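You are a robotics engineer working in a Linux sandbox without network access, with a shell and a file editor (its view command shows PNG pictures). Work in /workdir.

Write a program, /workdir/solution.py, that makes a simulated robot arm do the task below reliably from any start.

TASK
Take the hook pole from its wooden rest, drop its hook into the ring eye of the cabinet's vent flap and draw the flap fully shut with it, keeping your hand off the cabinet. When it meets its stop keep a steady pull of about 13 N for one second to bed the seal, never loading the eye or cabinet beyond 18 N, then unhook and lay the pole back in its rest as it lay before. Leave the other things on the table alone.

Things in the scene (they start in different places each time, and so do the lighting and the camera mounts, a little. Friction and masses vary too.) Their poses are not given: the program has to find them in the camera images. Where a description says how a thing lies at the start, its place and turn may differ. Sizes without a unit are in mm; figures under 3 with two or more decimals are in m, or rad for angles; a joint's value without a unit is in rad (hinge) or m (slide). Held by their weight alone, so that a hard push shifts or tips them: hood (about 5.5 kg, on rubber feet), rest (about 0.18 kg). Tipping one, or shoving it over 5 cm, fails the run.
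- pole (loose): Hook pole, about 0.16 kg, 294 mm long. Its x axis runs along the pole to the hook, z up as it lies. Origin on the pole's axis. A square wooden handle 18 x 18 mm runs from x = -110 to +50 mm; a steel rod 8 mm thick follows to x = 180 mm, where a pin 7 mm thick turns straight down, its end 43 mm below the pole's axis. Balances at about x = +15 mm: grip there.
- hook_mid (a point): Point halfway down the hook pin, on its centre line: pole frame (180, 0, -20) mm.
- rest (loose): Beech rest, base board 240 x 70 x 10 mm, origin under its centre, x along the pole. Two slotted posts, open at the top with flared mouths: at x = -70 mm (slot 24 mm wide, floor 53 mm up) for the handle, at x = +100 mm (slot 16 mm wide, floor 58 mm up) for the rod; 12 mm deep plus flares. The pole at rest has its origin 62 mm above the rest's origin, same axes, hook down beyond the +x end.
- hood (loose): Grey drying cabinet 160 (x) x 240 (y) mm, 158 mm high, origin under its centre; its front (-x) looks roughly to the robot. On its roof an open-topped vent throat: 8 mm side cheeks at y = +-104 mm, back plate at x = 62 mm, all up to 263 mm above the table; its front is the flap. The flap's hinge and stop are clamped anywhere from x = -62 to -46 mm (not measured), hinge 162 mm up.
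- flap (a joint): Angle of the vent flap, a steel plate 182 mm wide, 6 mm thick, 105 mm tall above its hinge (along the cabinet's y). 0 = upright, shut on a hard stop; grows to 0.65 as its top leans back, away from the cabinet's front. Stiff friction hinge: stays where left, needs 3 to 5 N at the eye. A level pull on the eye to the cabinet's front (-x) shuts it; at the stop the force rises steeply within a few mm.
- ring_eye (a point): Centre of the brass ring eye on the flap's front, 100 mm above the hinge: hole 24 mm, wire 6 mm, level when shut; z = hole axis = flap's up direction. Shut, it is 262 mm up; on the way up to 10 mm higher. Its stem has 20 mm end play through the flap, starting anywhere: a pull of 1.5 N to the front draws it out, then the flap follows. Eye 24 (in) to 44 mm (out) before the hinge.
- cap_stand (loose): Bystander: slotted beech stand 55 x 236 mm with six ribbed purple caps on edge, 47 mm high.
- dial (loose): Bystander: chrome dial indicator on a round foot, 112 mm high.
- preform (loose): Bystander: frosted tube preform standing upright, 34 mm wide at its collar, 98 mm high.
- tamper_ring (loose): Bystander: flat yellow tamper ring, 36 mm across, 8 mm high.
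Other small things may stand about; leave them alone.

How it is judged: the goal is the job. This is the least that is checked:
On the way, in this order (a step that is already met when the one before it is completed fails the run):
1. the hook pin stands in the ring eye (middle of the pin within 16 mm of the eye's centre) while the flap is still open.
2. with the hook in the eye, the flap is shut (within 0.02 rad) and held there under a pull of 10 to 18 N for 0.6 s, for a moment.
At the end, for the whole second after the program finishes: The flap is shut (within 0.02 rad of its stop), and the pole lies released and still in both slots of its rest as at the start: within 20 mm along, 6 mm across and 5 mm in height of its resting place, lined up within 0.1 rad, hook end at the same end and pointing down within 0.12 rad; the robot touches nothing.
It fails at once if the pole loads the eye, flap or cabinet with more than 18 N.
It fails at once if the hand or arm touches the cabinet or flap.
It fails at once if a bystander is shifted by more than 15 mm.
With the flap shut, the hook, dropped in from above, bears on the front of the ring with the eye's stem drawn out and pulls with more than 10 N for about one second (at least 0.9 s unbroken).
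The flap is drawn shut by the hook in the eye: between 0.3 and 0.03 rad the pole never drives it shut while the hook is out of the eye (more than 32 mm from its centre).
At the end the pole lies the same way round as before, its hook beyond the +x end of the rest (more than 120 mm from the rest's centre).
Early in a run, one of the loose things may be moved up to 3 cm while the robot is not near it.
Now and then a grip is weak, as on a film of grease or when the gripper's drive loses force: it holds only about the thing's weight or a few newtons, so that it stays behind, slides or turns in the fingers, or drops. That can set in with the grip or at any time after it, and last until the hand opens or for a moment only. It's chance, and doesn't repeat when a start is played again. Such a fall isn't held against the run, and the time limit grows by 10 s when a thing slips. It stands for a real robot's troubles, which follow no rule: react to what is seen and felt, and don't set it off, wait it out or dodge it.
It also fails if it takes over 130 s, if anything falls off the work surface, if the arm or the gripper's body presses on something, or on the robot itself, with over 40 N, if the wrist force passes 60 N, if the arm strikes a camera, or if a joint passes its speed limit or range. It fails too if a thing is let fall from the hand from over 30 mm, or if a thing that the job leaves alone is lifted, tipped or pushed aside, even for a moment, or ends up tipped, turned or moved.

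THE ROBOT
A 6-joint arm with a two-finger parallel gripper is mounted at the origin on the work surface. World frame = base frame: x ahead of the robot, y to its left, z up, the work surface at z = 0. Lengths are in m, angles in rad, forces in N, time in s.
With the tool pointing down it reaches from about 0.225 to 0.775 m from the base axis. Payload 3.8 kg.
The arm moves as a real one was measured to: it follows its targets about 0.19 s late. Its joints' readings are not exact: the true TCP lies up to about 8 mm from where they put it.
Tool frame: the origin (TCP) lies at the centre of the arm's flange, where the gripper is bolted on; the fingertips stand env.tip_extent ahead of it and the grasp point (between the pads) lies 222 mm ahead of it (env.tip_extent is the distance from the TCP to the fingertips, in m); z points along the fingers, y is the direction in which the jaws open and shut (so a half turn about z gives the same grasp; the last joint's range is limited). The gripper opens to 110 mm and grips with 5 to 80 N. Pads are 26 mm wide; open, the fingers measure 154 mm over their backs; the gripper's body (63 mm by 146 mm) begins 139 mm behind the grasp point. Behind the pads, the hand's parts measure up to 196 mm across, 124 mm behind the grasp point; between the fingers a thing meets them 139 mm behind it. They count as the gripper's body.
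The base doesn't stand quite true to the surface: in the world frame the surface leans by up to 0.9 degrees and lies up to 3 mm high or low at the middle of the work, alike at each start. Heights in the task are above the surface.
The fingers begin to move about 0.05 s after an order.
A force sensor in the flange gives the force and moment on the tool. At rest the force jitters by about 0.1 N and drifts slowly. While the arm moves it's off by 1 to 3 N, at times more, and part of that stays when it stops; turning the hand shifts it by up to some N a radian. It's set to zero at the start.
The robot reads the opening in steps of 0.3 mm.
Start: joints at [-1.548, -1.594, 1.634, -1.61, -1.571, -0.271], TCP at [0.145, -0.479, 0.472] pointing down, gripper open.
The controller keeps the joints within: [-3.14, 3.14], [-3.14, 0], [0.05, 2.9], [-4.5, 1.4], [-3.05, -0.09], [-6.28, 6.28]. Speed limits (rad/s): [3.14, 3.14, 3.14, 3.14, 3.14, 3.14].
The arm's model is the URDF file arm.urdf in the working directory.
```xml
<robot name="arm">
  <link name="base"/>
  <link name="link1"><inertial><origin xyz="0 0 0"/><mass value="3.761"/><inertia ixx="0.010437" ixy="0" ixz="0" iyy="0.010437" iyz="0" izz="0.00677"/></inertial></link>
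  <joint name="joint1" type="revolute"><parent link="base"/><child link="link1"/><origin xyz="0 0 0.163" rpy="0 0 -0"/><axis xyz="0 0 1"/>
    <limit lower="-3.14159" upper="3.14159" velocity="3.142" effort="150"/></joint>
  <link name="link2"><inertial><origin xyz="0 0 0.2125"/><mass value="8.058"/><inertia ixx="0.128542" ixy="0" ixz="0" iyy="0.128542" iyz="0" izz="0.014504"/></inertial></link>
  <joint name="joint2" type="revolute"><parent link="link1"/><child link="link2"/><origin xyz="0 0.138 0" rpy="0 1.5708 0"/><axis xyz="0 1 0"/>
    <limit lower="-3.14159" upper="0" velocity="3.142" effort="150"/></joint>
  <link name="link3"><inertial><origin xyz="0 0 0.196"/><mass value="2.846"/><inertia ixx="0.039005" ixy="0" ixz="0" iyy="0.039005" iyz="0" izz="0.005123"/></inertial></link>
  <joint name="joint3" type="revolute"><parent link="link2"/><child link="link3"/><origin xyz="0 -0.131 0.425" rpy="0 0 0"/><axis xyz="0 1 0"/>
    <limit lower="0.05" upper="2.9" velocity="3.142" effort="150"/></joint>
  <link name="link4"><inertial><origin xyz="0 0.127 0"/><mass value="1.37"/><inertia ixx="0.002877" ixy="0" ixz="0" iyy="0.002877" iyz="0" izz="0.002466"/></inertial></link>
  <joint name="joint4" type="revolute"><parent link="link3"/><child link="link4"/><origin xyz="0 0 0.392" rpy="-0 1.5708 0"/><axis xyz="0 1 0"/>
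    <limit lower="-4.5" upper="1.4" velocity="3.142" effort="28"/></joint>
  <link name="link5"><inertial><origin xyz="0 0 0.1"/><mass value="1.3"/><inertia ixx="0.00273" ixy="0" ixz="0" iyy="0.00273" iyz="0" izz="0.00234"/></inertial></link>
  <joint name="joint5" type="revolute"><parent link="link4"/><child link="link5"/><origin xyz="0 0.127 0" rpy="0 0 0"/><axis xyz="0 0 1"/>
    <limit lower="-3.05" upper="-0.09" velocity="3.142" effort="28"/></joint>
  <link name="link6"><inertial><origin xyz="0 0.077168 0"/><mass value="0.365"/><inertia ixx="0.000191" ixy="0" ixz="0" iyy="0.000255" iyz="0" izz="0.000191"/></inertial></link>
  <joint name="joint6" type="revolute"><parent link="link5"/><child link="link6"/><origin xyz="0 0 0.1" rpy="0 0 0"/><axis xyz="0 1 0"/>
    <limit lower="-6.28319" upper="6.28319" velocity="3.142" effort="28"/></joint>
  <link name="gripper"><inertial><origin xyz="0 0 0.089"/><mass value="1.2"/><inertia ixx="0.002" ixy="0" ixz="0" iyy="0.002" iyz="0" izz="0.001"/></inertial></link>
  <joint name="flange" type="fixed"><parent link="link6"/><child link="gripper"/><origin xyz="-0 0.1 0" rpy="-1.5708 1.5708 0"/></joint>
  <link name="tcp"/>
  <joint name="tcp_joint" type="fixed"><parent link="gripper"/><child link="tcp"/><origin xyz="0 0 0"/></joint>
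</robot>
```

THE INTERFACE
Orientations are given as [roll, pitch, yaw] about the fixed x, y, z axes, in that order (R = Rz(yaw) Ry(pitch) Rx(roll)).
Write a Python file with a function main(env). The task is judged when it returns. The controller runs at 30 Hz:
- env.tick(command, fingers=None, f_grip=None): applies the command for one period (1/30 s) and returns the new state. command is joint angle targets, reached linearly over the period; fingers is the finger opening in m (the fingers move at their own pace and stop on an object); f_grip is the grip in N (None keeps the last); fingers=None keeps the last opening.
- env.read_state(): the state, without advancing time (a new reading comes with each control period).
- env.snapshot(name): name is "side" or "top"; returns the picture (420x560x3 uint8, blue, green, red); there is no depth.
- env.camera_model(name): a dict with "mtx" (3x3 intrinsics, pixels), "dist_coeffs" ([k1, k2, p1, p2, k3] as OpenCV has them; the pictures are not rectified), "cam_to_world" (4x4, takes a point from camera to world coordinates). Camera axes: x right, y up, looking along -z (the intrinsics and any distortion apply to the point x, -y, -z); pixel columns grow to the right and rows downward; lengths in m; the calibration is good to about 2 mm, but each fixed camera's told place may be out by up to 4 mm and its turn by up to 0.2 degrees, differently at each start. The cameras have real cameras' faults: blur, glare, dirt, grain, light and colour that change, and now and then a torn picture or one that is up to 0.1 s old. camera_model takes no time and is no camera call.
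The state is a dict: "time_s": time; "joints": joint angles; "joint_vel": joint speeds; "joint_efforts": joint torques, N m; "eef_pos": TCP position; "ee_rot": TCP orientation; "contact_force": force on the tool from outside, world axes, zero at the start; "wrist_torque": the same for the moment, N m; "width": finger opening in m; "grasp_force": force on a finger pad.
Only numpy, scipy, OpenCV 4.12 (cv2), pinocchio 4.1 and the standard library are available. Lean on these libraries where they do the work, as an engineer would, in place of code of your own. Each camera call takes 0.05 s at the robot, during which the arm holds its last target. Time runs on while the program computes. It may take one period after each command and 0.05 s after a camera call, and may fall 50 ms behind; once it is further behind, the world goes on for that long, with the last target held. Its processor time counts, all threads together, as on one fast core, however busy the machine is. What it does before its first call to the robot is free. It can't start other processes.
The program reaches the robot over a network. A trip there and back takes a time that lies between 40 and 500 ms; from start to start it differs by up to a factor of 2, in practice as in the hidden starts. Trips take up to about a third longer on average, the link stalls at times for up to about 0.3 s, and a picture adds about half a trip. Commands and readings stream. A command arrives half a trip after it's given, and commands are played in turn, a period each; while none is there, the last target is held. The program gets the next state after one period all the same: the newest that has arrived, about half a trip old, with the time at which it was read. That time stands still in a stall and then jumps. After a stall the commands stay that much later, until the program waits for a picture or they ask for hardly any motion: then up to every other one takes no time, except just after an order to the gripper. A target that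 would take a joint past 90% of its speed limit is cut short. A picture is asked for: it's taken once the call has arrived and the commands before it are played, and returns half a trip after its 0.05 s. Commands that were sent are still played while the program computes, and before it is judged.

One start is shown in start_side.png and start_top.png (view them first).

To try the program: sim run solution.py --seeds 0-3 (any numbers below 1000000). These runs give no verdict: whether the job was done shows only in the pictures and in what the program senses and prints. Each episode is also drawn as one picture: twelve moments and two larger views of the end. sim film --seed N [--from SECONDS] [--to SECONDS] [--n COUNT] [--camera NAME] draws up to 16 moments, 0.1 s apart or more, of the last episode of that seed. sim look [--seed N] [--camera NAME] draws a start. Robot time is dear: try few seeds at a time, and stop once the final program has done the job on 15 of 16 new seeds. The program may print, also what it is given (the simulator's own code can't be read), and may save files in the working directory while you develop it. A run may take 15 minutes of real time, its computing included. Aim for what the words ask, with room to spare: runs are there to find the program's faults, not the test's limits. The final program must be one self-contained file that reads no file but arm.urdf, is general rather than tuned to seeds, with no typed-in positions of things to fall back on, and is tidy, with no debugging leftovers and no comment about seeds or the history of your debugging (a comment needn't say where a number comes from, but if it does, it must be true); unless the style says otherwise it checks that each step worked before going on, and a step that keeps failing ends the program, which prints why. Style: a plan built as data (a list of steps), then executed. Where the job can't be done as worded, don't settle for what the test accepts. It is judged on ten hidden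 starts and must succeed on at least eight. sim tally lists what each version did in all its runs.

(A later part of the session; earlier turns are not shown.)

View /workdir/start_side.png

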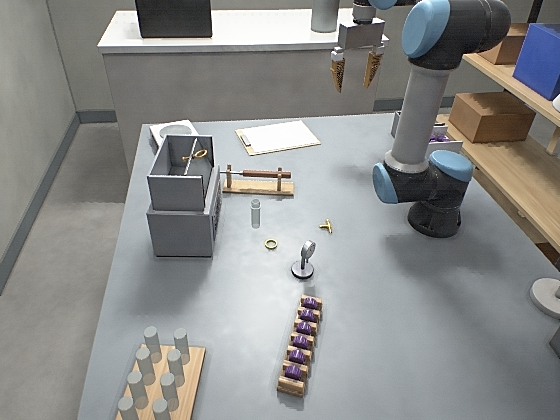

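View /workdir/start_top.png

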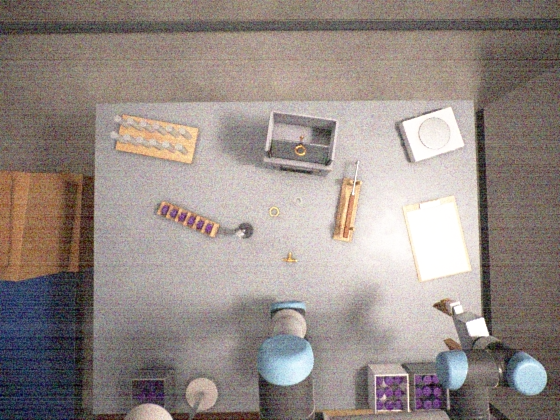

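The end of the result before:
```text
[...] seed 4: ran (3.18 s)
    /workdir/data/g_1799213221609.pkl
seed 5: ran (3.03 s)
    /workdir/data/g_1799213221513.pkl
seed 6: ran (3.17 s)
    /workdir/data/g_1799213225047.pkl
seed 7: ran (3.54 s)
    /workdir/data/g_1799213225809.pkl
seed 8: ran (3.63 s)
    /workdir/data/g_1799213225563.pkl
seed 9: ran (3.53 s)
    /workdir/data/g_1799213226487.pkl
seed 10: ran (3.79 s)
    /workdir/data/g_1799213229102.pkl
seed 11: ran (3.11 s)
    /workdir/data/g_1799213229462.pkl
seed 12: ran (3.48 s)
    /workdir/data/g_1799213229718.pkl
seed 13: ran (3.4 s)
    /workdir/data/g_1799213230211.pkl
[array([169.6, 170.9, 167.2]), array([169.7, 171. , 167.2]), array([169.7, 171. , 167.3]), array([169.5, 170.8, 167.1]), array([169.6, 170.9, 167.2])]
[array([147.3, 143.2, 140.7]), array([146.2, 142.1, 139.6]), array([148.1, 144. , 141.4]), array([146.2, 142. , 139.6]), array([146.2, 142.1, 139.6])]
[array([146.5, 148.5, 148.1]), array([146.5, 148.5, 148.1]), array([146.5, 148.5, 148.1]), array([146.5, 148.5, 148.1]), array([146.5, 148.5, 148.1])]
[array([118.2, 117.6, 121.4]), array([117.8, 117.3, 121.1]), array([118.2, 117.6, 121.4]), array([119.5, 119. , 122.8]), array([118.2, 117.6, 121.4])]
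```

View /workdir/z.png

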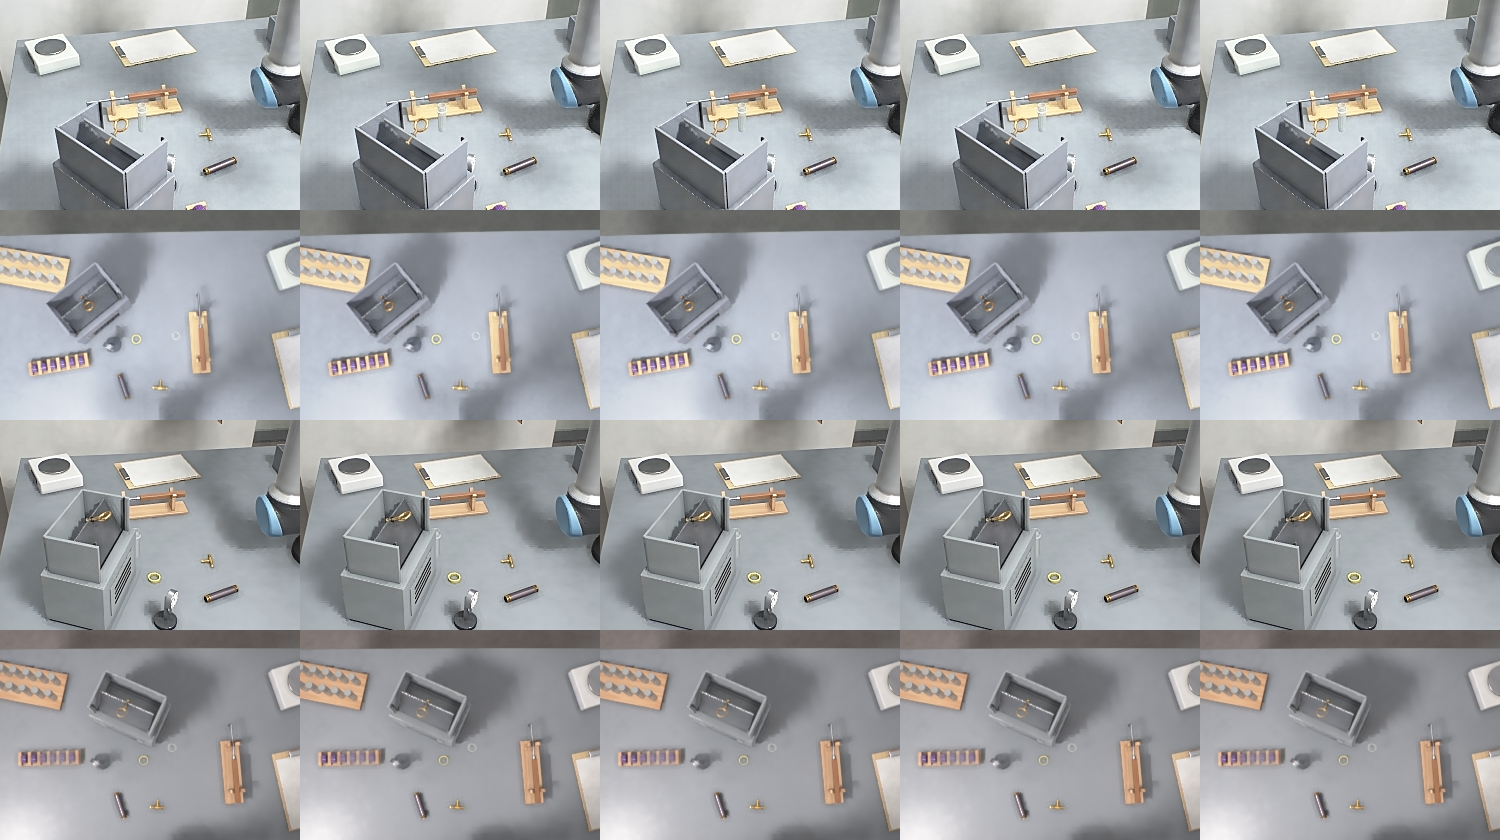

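```bash
cd /workdir; mv data/s0.pkl t; mv data/s1.pkl data/s0.pkl; mv t data/s1.pkl; cat > dv.py <<'E'
import pickle,cv2,numpy as np
def load(s): return pickle.load(open(f'data/s{s}.pkl','rb'))
def proj(cam,P):
    T=np.linalg.inv(cam['cam_to_world']);p=(np.atleast_2d(P)@T[:3,:3].T+T[:3,3])*[1,-1,-1]
    return cv2.projectPoints(p,np.zeros(3),np.zeros(3),cam['mtx'],cam['dist_coeffs'])[0][:,0]
def crop(im,c,w,h,k):
    return cv2.resize(cv2.getRectSubPix(im,(w,h),(float(round(c[0]))-.5,float(round(c[1]))-.5)),None,fx=k,fy=k,interpolation=cv2.INTER_CUBIC)
E
python3 - <<'E'
from dv import *
rows=[]
for s in (0,2,3,7):
    d=load(s);r=[]
    for c in('side','top'):
        im=np.mean(d['im'][c],0).astype(np.uint8)
        r.append(crop(im,proj(d['cam'][c],[.7,.07,.2])[0],130,110,4))
    for c in('side','top'):
        im=np.mean(d['im'][c],0).astype(np.uint8)
        r.append(crop(im,proj(d['cam'][c],[.55,-.27,.03])[0],110,110,4))
    rows.append(np.hstack(r))
cv2.imwrite('z.png',np.vstack(rows))
E
```

View /workdir/z.png

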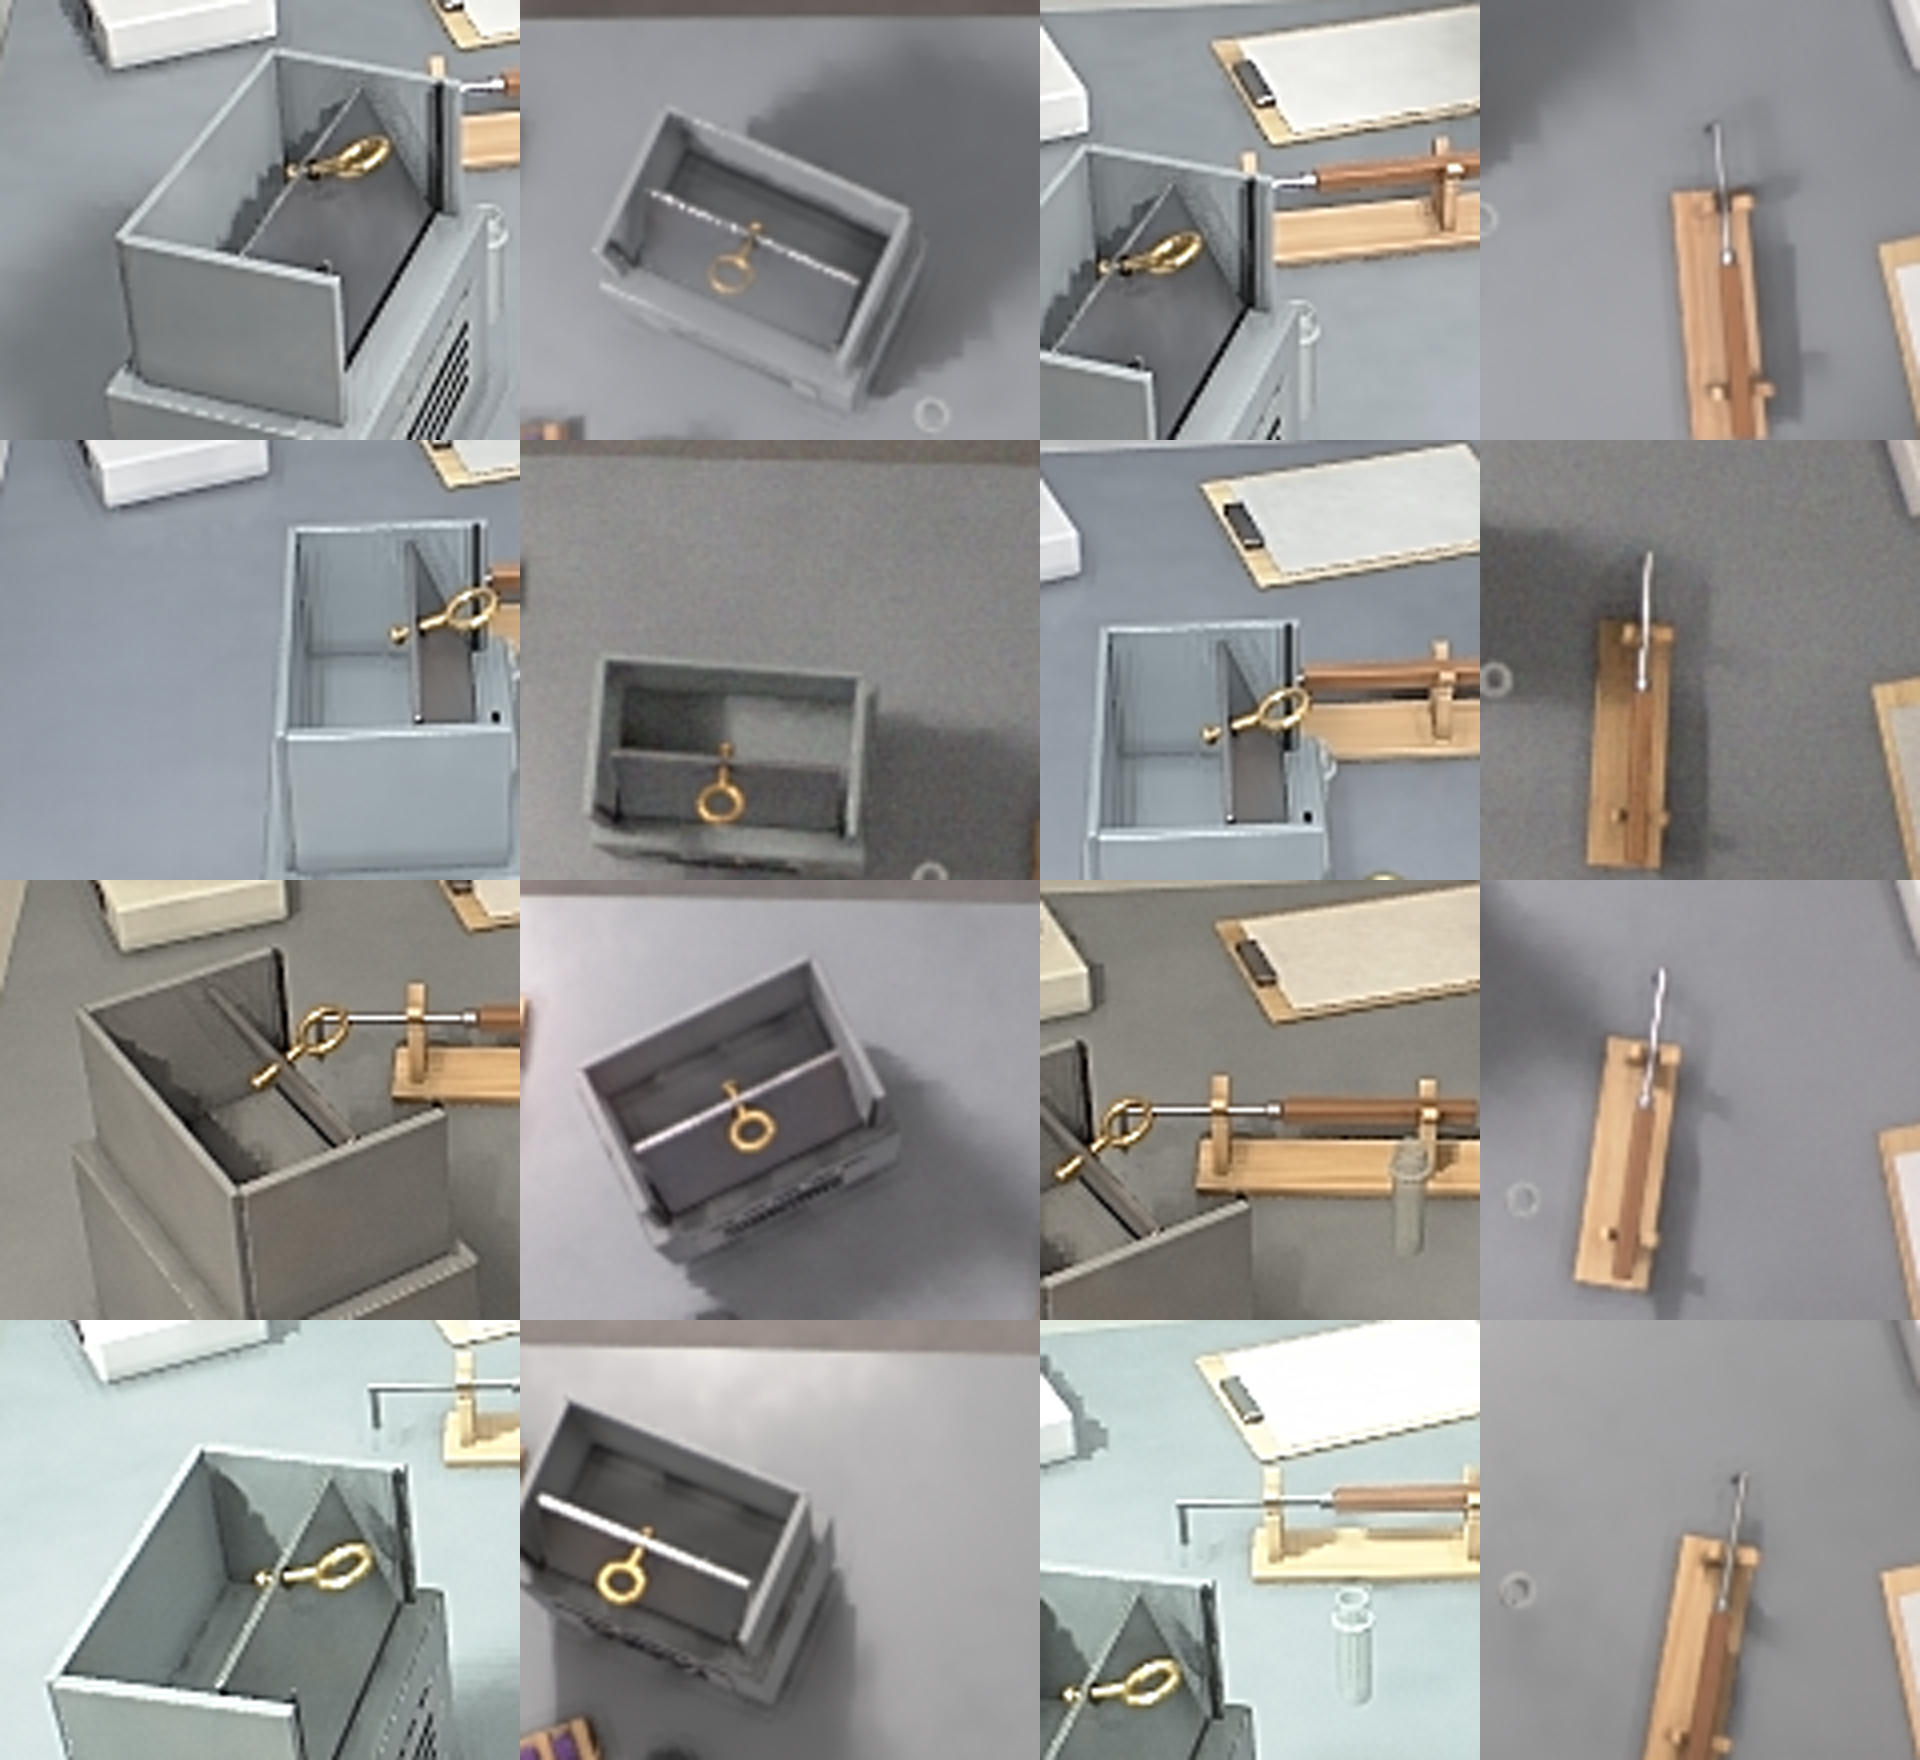

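```bash
cd /workdir; python3 -c "import scipy;print(scipy.__version__)"; cat > vis.py <<'E'
import cv2
import numpy as np
from scipy.optimize import differential_evolution
from scipy.spatial.transform import Rotation

MM = 1e-3
CAMERAS = ("top", "side")

# ---------------------------------------------------------------- geometry

def pose(xyz=(0, 0, 0), roll=0.0, pitch=0.0, yaw=0.0):
    """4x4 transform; arrays of n values give a stack of n transforms."""
    x, y, z, roll, pitch, yaw = np.broadcast_arrays(*xyz, roll, pitch, yaw)
    T = np.zeros(x.shape + (4, 4))
    T[..., :3, :3] = Rotation.from_euler("xyz", np.stack([roll, pitch, yaw], -1)).as_matrix()
    T[..., :3, 3] = np.stack([x, y, z], -1)
    T[..., 3, 3] = 1
    return T


def apply(T, points):
    return np.asarray(points) @ np.swapaxes(T[..., :3, :3], -1, -2) + (
        T[:3, 3] if T.ndim == 2 else T[:, None, :3, 3])

# ---------------------------------------------------------------- line models

ANY = (0, 0, 0)
WARM = (0, 1, 0)
BRASS = (0.3, 1, 0)
BROWN = (-0.2, 0.6, 0.8)

class Lines:
    """Straight features of a rigid thing, cut into short pieces."""

    def __init__(self, rows, piece=32):
        ends, width, tint, weight = [], [], [], []
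        for a, b, w, c, k in rows:
            cuts = np.linspace(a, b, int(np.ceil(np.linalg.norm(np.subtract(b, a)) / piece)) + 1)
            for pair in zip(cuts, cuts[1:]):
                ends.append(pair), width.append(w), tint.append(c), weight.append(k)
        self.ends = np.array(ends) * MM
        self.width = np.array(width) * MM
        self.tint = np.array(tint, np.float32)
        self.weight = np.array(weight, float)


def outline(corners, width, tint, weight, closed=True):
    pairs = zip(corners, corners[1:] + corners[:1] if closed else corners[1:])
    return [(a, b, width, tint, weight) for a, b in pairs]


def rectangle(x, y, z):
    return [(x, y, z), (x, -y, z), (-x, -y, z), (-x, y, z)]


RIM = outline([(-66, 104, 263), (62, 104, 263), (62, -104, 263), (-66, -104, 263)], 8, (1, 0, 0), 1, False)
HOOD = Lines(RIM + outline(rectangle(80, 120, 158), 0, ANY, 0.4)
             + [((x, y, 0), (x, y, 158), 0, ANY, 0.4) for x, y, _ in rectangle(80, 120, 0)]
             + [((x, y, 158), (x, y, 263), 0, ANY, 0.4) for x in (-70, 66) for y in (-108, 108)], 45)
HOOD_BOXES = np.array([[(-79, -119, 0), (79, 119, 157)], [(59, -107, 0), (65, 107, 262)],
                       [(-69, 101, 0), (65, 107, 262)], [(-69, -107, 0), (65, -101, 262)]]) * MM
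FLAP = Lines([((0, -85, 105), (0, -12, 105), 6, ANY, 1), ((0, 12, 105), (0, 85, 105), 6, ANY, 1),
              ((-3, -85, 0), (-3, 85, 0), 0, ANY, 0.5), ((-3, -91, 15), (-3, -91, 105), 0, ANY, 0.7)])
EYE = Lines(outline([(15.3 * np.cos(a), 15.3 * np.sin(a), 0) for a in np.arange(12) * np.pi / 6], 6, BRASS, 1)
            + [((18, 0, 0), (50, 0, 0), 6, BRASS, 1)], 16)
REST = Lines(outline(rectangle(120, 35, 8), 0, WARM, 1))
POLE = Lines([((-110, 0, 0), (50, 0, 0), 20, BROWN, 1), ((58, 0, 0), (180, 0, 0), 8, ANY, 1),
              ((180, 0, -4), (180, 0, -43), 7, ANY, 1),
              ((50, -8, 0), (50, 8, 0), 0, ANY, 1), ((-110, -8, 0), (-110, 8, 0), 0, ANY, 1)], 21)


class View:
    """Rectified picture as (log brightness, warmth, redness) with its projection."""

    def __init__(self, model, frames):
        self.K = np.asarray(model["mtx"], float)
        to_world = np.asarray(model["cam_to_world"], float)
        self.eye = to_world[:3, 3]
        self.P = self.K @ np.diag([1.0, -1, -1]) @ np.linalg.inv(to_world)[:3]
        raw = np.median(frames, 0).astype(np.float32) if len(frames) > 2 else np.mean(frames, 0, dtype=np.float32)
        maps = cv2.initUndistortRectifyMap(self.K, np.asarray(model["dist_coeffs"], float), None, self.K,
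                                           raw.shape[1::-1], cv2.CV_32FC1)
        self.bgr = np.clip(cv2.remap(raw, *maps, cv2.INTER_CUBIC), 0, 255)
        logs = np.log(cv2.GaussianBlur(self.bgr, (0, 0), 0.7) + 25)
        self.image = cv2.transform(logs, np.array([[1 / 3, 1 / 3, 1 / 3], [-1, 0, 1], [0, -1.5, 1.5]]))

    def project(self, points):
        h = points @ self.P[:, :3].T + self.P[:, 3]
        return h[..., :2] / h[..., 2:], h[..., 2]

    def plan(self, z, low, size, step):
        """The picture laid onto the level plane at height z: columns along x, rows along y."""
        H = self.P @ np.array([[step, 0, low[0]], [0, step, low[1]], [0, 0, z], [0, 0, 1]])
        return cv2.warpPerspective(self.image, H, size, flags=cv2.INTER_LINEAR | cv2.WARP_INVERSE_MAP)

    def response(self, lines, T, shift=0.0):
        """How clearly each piece shows for each of the poses T."""
        n, m = len(T), len(lines.width)
        uv, depth = self.project(apply(T, lines.ends.reshape(-1, 3)))
        uv = (uv + np.reshape(shift, (-1, 1, 2)) if np.ndim(shift) else uv).astype(np.float32)
        a, run = uv[:, 0::2], uv[:, 1::2] - uv[:, 0::2]
        length = np.linalg.norm(run, axis=-1) + 1e-6
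        reach = 1.1 + 0.55 * lines.width * self.K[0, 0] / depth[:, 0::2]
        across = run[..., ::-1] * np.float32([-1, 1]) * (reach / length)[..., None].astype(np.float32)
        along = (np.arange(5, dtype=np.float32) + 0.5) / 5
        def strip(offset):
            start = (a + offset).reshape(n, m, 2)
            return sum(cv2.remap(self.image, start + t * run, None, cv2.INTER_LINEAR,
                                 borderMode=cv2.BORDER_REPLICATE) for t in along) / len(along)
        left, right = strip(across), strip(-across)
        wide = np.clip(reach - 2.4, 0, None) / reach
        middle = (strip(across * wide[..., None].astype(np.float32)) + strip(-across * wide[..., None].astype(np.float32))) / 2
        d = np.where((lines.width > 0)[:, None], middle - (left + right) / 2, (left - right) / 2)
        r = np.where(lines.tint.any(1), (d * lines.tint).sum(-1), np.linalg.norm(d, axis=-1))
        return r / np.sqrt(np.abs(r) + 0.03) * np.minimum(length / 3, 1)


def unhidden(view, points, T, boxes):
    """Which world points the camera sees past the boxes of the thing at T."""
    inv = np.linalg.inv(T)
    p, eye = apply(inv, points)[:, None, None], apply(inv, view.eye)
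    t = (boxes[None] - p) / (eye - p + 1e-12)
    return ~(np.maximum(t.min(2).max(-1), 0.004) < t.max(2).min(-1)).any(1)


def search(score, centre, reach, rounds=35, crowd=14):
    """Parameters within centre +- reach that give the highest score, and that score."""
    centre, reach = np.asarray(centre, float), np.asarray(reach, float)
    best = differential_evolution(lambda p: -score(p), list(zip(centre - reach, centre + reach)), x0=centre,
                                  vectorized=True, updating="deferred", popsize=crowd, maxiter=rounds, tol=1e-4,
                                  mutation=(0.4, 0.8), recombination=0.85, polish=False, seed=0)
    return best.x, -best.fun


def grid(*axes):
    return np.array([g.ravel() for g in np.meshgrid(*axes)])


def peaks(score, count, spacing):
    score = score.copy()
    for _ in range(count):
        at = cv2.minMaxLoc(score)[3]
        yield at
        cv2.circle(score, at, spacing, -1e9, -1)


def flat(p):
    return pose((p[0], p[1], 0), yaw=p[2])

AREA_LOW, AREA_SIZE = np.array([0.2, -0.6]), np.array([0.75, 1.2])
EYE_HEIGHT = 0.265

def rough_hood(views):
    """Try the cabinet's outline around each ring-like spot in the top picture."""
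    step = 2 * MM
    warmth = views["top"].plan(EYE_HEIGHT, AREA_LOW, tuple((AREA_SIZE / step).astype(int)), step)[..., 1]
    r = np.hypot(*np.mgrid[-13:14, -13:14]) * step
    wire = abs(r - 14.5 * MM) < 3 * MM
    around = (r < 7 * MM) | (abs(r - 23 * MM) < 3 * MM)
    rings = cv2.filter2D(warmth, -1, wire / wire.sum() - around / around.sum())
    best = []
    for at in peaks(rings, 4, 20):
        x, y = AREA_LOW + np.array(at) * step
        behind, turn = grid(np.arange(-0.005, 0.075, 0.004), np.arange(-1.0, 1.0, 0.04))
        yaw = np.arctan2(y, x) + turn
        p = np.array([x + behind * np.cos(yaw), y + behind * np.sin(yaw), yaw])
        s = views["top"].response(HOOD, flat(p)) @ HOOD.weight
        best.append((s.max(), p[:, s.argmax()]))
    return max(best, key=lambda b: b[0])[1]


def fit_hood(views, guess):
    T = flat(guess)
    weight = {c: HOOD.weight * unhidden(v, apply(T, HOOD.ends.mean(1)), T, HOOD_BOXES) for c, v in views.items()}
    top = lambda p: views["top"].response(HOOD, flat(p)) @ weight["top"]
    side = lambda p: views["side"].response(HOOD, flat(p), p[3:].T) @ weight["side"]
    p, _ = search(top, guess, [0.008, 0.008, 0.07], 15)
    u = grid(*[[v] for v in p], *[np.arange(-7, 7.1, 0.7)] * 2)
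    p, s = search(lambda p: top(p) + side(p), u[:, side(u).argmax()], [0.004, 0.004, 0.04, 1.5, 1.5], 25)
    return flat(p), {"top": np.zeros(2), "side": p[3:]}, s / sum(w.sum() for w in weight.values())


def flap_pose(hood, hinge, angle):
    return hood @ pose((hinge, 0, 0.162), pitch=angle)


def eye_pose(flap, out, aside=0.0, up=0.0):
    return flap @ pose((-out, aside, 0.1 + up))


def fit_eye(views, hood, shift):
    def seen(lines, T):
        return sum(v.response(lines, T, shift[c]) @ lines.weight for c, v in views.items())
    def score(p):
        flap = flap_pose(hood, p[0], p[1])
        return 0.6*seen(FLAP, flap) + seen(EYE, eye_pose(flap, p[2]))
    g = grid(np.arange(-0.062, -0.045, 0.004), np.arange(0, 0.68, 0.03), np.arange(0.024, 0.045, 0.004))
    p, _ = search(score, g[:, score(g).argmax()], [0.008, 0.08, 0.006], 20)
    eye = eye_pose(flap_pose(hood, p[0], p[1]), p[2])
    d, s = search(lambda d: seen(EYE, pose(d) @ eye), np.zeros(3), [0.004] * 3, 15)
    return p, pose(d) @ eye, s / (2 * EYE.weight.sum()), d

POLE_IN_REST = pose((0, 0, 0.062))

def rough_rest(views):
    step = 5 * MM
    warmth = views["top"].plan(0.01, AREA_LOW, tuple((AREA_SIZE / step).astype(int)), step)[..., 1]
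    y, x = np.mgrid[-30:31, -30:31] * step
    yaws = np.arange(0, np.pi, np.pi / 36)
    maps = []
    for yaw in yaws:
        gap = np.maximum(abs(x * np.cos(yaw) + y * np.sin(yaw)) - 0.12, abs(y * np.cos(yaw) - x * np.sin(yaw)) - 0.035)
        inside, around = gap < 0, (gap > 0.004) & (gap < 0.02)
        maps.append(cv2.filter2D(warmth, -1, inside / inside.sum() - around / around.sum()))
    best = []
    for col, row in peaks(np.max(maps, 0), 3, 20):
        x, y = AREA_LOW + np.array([col, row]) * step
        yaw = yaws[np.argmax([m[row, col] for m in maps])]
        near = np.arange(-0.009, 0.01, 0.003)
        p = grid(x + near, y + near, np.add.outer([yaw, yaw - np.pi], np.arange(-0.06, 0.07, 0.03)).ravel())
        s = views["top"].response(REST, flat(p)) @ REST.weight + views["top"].response(POLE, flat(p) @ POLE_IN_REST) @ POLE.weight
        best.append((s.max(), p[:, s.argmax()]))
    return max(best, key=lambda b: b[0])[1]


def fit_rest(views, guess, hood):
    weight = {c: [l.weight * unhidden(v, apply(T, l.ends.mean(1)), hood, HOOD_BOXES)
                  for l, T in ((REST, flat(guess)), (POLE, flat(guess) @ POLE_IN_REST))] for c, v in views.items()}
    def seen(c, p, shift):
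        T = flat(p)
        return views[c].response(REST, T, shift) @ weight[c][0] + views[c].response(POLE, T @ POLE_IN_REST, shift) @ weight[c][1]
    top = lambda p: seen("top", p, 0.0)
    side = lambda p: seen("side", p, p[3:].T)
    p, _ = search(top, guess, [0.008, 0.008, 0.06], 15)
    u = grid(*[[v] for v in p], *[np.arange(-7, 7.1, 0.7)] * 2)
    p, s = search(lambda p: top(p) + side(p), u[:, side(u).argmax()], [0.004, 0.004, 0.03, 1.5, 1.5], 25)
    return flat(p), {"top": np.zeros(2), "side": p[3:]}, s / sum(w.sum() for ws in weight.values() for w in ws)
E
cat >> dv.py <<'E'
def overlay(v,items,centre,w,h,k):
    c=np.round(v.project(np.array(centre))[0]);o=c-[w//2,h//2]
    im=cv2.warpAffine(v.bgr,np.array([[k,0,-o[0]*k],[0,k,-o[1]*k]],float),(w*k,h*k),flags=cv2.INTER_CUBIC).clip(0,255).astype(np.uint8)
    for l,T,sh,col in items:
        uv=(v.project(l.ends.reshape(-1,3)@T[:3,:3].T+T[:3,3])[0]+sh-o)*k
        for a,b in uv.reshape(-1,2,2): cv2.line(im,tuple((a*16).astype(int)),tuple((b*16).astype(int)),col,1,cv2.LINE_AA,4)
    return im
E
cat > t1.py <<'E'
from dv import *; from vis import *; import time,sys
np.set_printoptions(precision=3,suppress=True,linewidth=200); cv2.setNumThreads(1)
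rows=[]
for s in range(14):
    d=load(s);t=time.process_time()
    V={c:View(d['cam'][c],d['im'][c][:2]) for c in CAMERAS}
    H,sh,q=fit_hood(V,rough_hood(V)); t1=time.process_time()
    p,E,qe,dd=fit_eye(V,H,sh);t2=time.process_time()
    R,sr,qr=fit_rest(V,rough_rest(V),H);t3=time.process_time()
    print(s,H[:2,3],'%.2f'%np.arctan2(H[1,0],H[0,0]),sh['side'],'%.2f'%q,p,dd*1e3,'%.2f'%qe,'|',R[:2,3],'%.2f'%np.arctan2(R[1,0],R[0,0]),sr['side'],'%.2f'%qr,np.diff([t,t1,t2,t3]))
    rows.append(np.hstack([overlay(V[c],[(HOOD,H,sh[c],(0,255,0)),(FLAP,flap_pose(H,p[0],p[1]),sh[c],(255,0,0)),(EYE,E,sh[c],(0,0,255))],H[:3,3]+[0,0,.2],120,110,4) for c in CAMERAS]+[overlay(V[c],[(REST,R,sr[c],(0,255,0)),(POLE,R@POLE_IN_REST,sr[c],(255,0,0))],R[:3,3]+[.03,0,.03],110,110,4) for c in CAMERAS]))
for i in range(4): cv2.imwrite(f'z{i}.png',np.vstack(rows[4*i:4*i+4]))
E
OMP_NUM_THREADS=1 OPENBLAS_NUM_THREADS=1 python3 t1.py
```

View /workdir/z0.png

```text
1.16.1
0 [0.775 0.297] 0.33 [ 6.362 -4.24 ] 0.07 [-0.038  0.185  0.042] [ 0.558 -0.478 -3.988] 0.05 | [ 0.46 -0.29] 0.06 [1.536 1.082] 0.29 [0.242 0.077 0.196]
1 [0.63  0.244] 0.66 [-0.885 -2.001] 0.33 [-0.061  0.55   0.032] [ 1.835 -1.771  0.181] 0.30 | [ 0.496 -0.157] 0.05 [-1.16   0.443] 0.29 [0.224 0.075 0.195]
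2 [0.619 0.11 ] -0.06 [-0.463  2.221] 0.29 [-0.051  0.362  0.037] [ 0.134 -0.711  1.248] 0.34 | [ 0.47  -0.206] -0.03 [-0.381  2.461] 0.34 [0.202 0.073 0.186]
3 [0.702 0.113] 0.48 [ 0.776 -0.077] 0.32 [-0.066  0.469  0.031] [ 0.255 -0.041  1.27 ] 0.34 | [ 0.491 -0.205] -0.12 [0.374 0.08 ] 0.31 [0.224 0.075 0.195]
4 [0.714 0.009] -0.45 [-1.645  1.787] 0.32 [-0.053  0.488  0.026] [ 0.748 -0.089  2.434] 0.23 | [ 0.444 -0.3  ] 0.10 [-2.045  2.986] 0.32 [0.231 0.075 0.195]
5 [0.7   0.049] 0.02 [-0.858  0.327] 0.25 [-0.062  0.413  0.028] [ 0.376 -1.363  0.509] 0.29 | [ 0.369 -0.354] -0.01 [-0.791  2.025] 0.28 [0.222 0.074 0.197]
6 [0.656 0.131] 0.05 [-7.093  1.049] 0.34 [-0.048  0.547  0.043] [-0.795 -3.514 -3.987] 0.16 | [ 0.475 -0.141] -0.28 [-1.238  1.76 ] 0.32 [0.218 0.069 0.186]
7 [0.705 0.166] -0.37 [-2.013  0.617] 0.35 [-0.061  0.365  0.041] [ 0.189  0.436 -0.152] 0.31 | [ 0.431 -0.273] -0.16 [-0.756  1.799] 0.31 [0.23  0.076 0.199]
8 [0.605 0.255] 0.52 [-5.589  2.224] 0.34 [-0.054  0.477  0.032] [ 1.469 -3.985 -2.863] 0.19 | [ 0.458 -0.258] -0.20 [0.317 0.477] 0.32 [0.235 0.077 0.201]
9 [0.726 0.089] 0.43 [2.235 2.528] 0.30 [-0.052  0.524  0.04 ] [-0.146  0.478  3.272] 0.25 | [ 0.442 -0.418] -0.09 [0.15 2.75] 0.29 [0.238 0.084 0.201]
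10 [0.724 0.083] 0.22 [0.095 1.794] 0.27 [-0.053  0.454  0.023] [ 0.105 -1.311  0.668] 0.34 | [ 0.421 -0.363] 0.06 [-0.121  1.717] 0.30 [0.231 0.078 0.196]
11 [0.641 0.183] -0.22 [-3.733 -0.169] 0.25 [-0.06   0.359  0.039] [0.313 0.165 1.947] 0.28 | [ 0.43 -0.31] -0.13 [-2.445  1.413] 0.25 [0.225 0.073 0.175]
12 [0.71  0.102] 0.19 [-0.916 -0.35 ] 0.40 [-0.057  0.47   0.026] [ 0.435 -0.559 -0.747] 0.32 | [ 0.407 -0.306] -0.31 [-1.34   1.049] 0.35 [0.223 0.072 0.189]
13 [0.746 0.05 ] -0.08 [ 1.52  -0.481] 0.28 [-0.062  0.463  0.04 ] [-0.203 -0.967  1.164] 0.29 | [ 0.4   -0.329] -0.17 [0.792 0.123] 0.32 [0.219 0.072 0.194]
```

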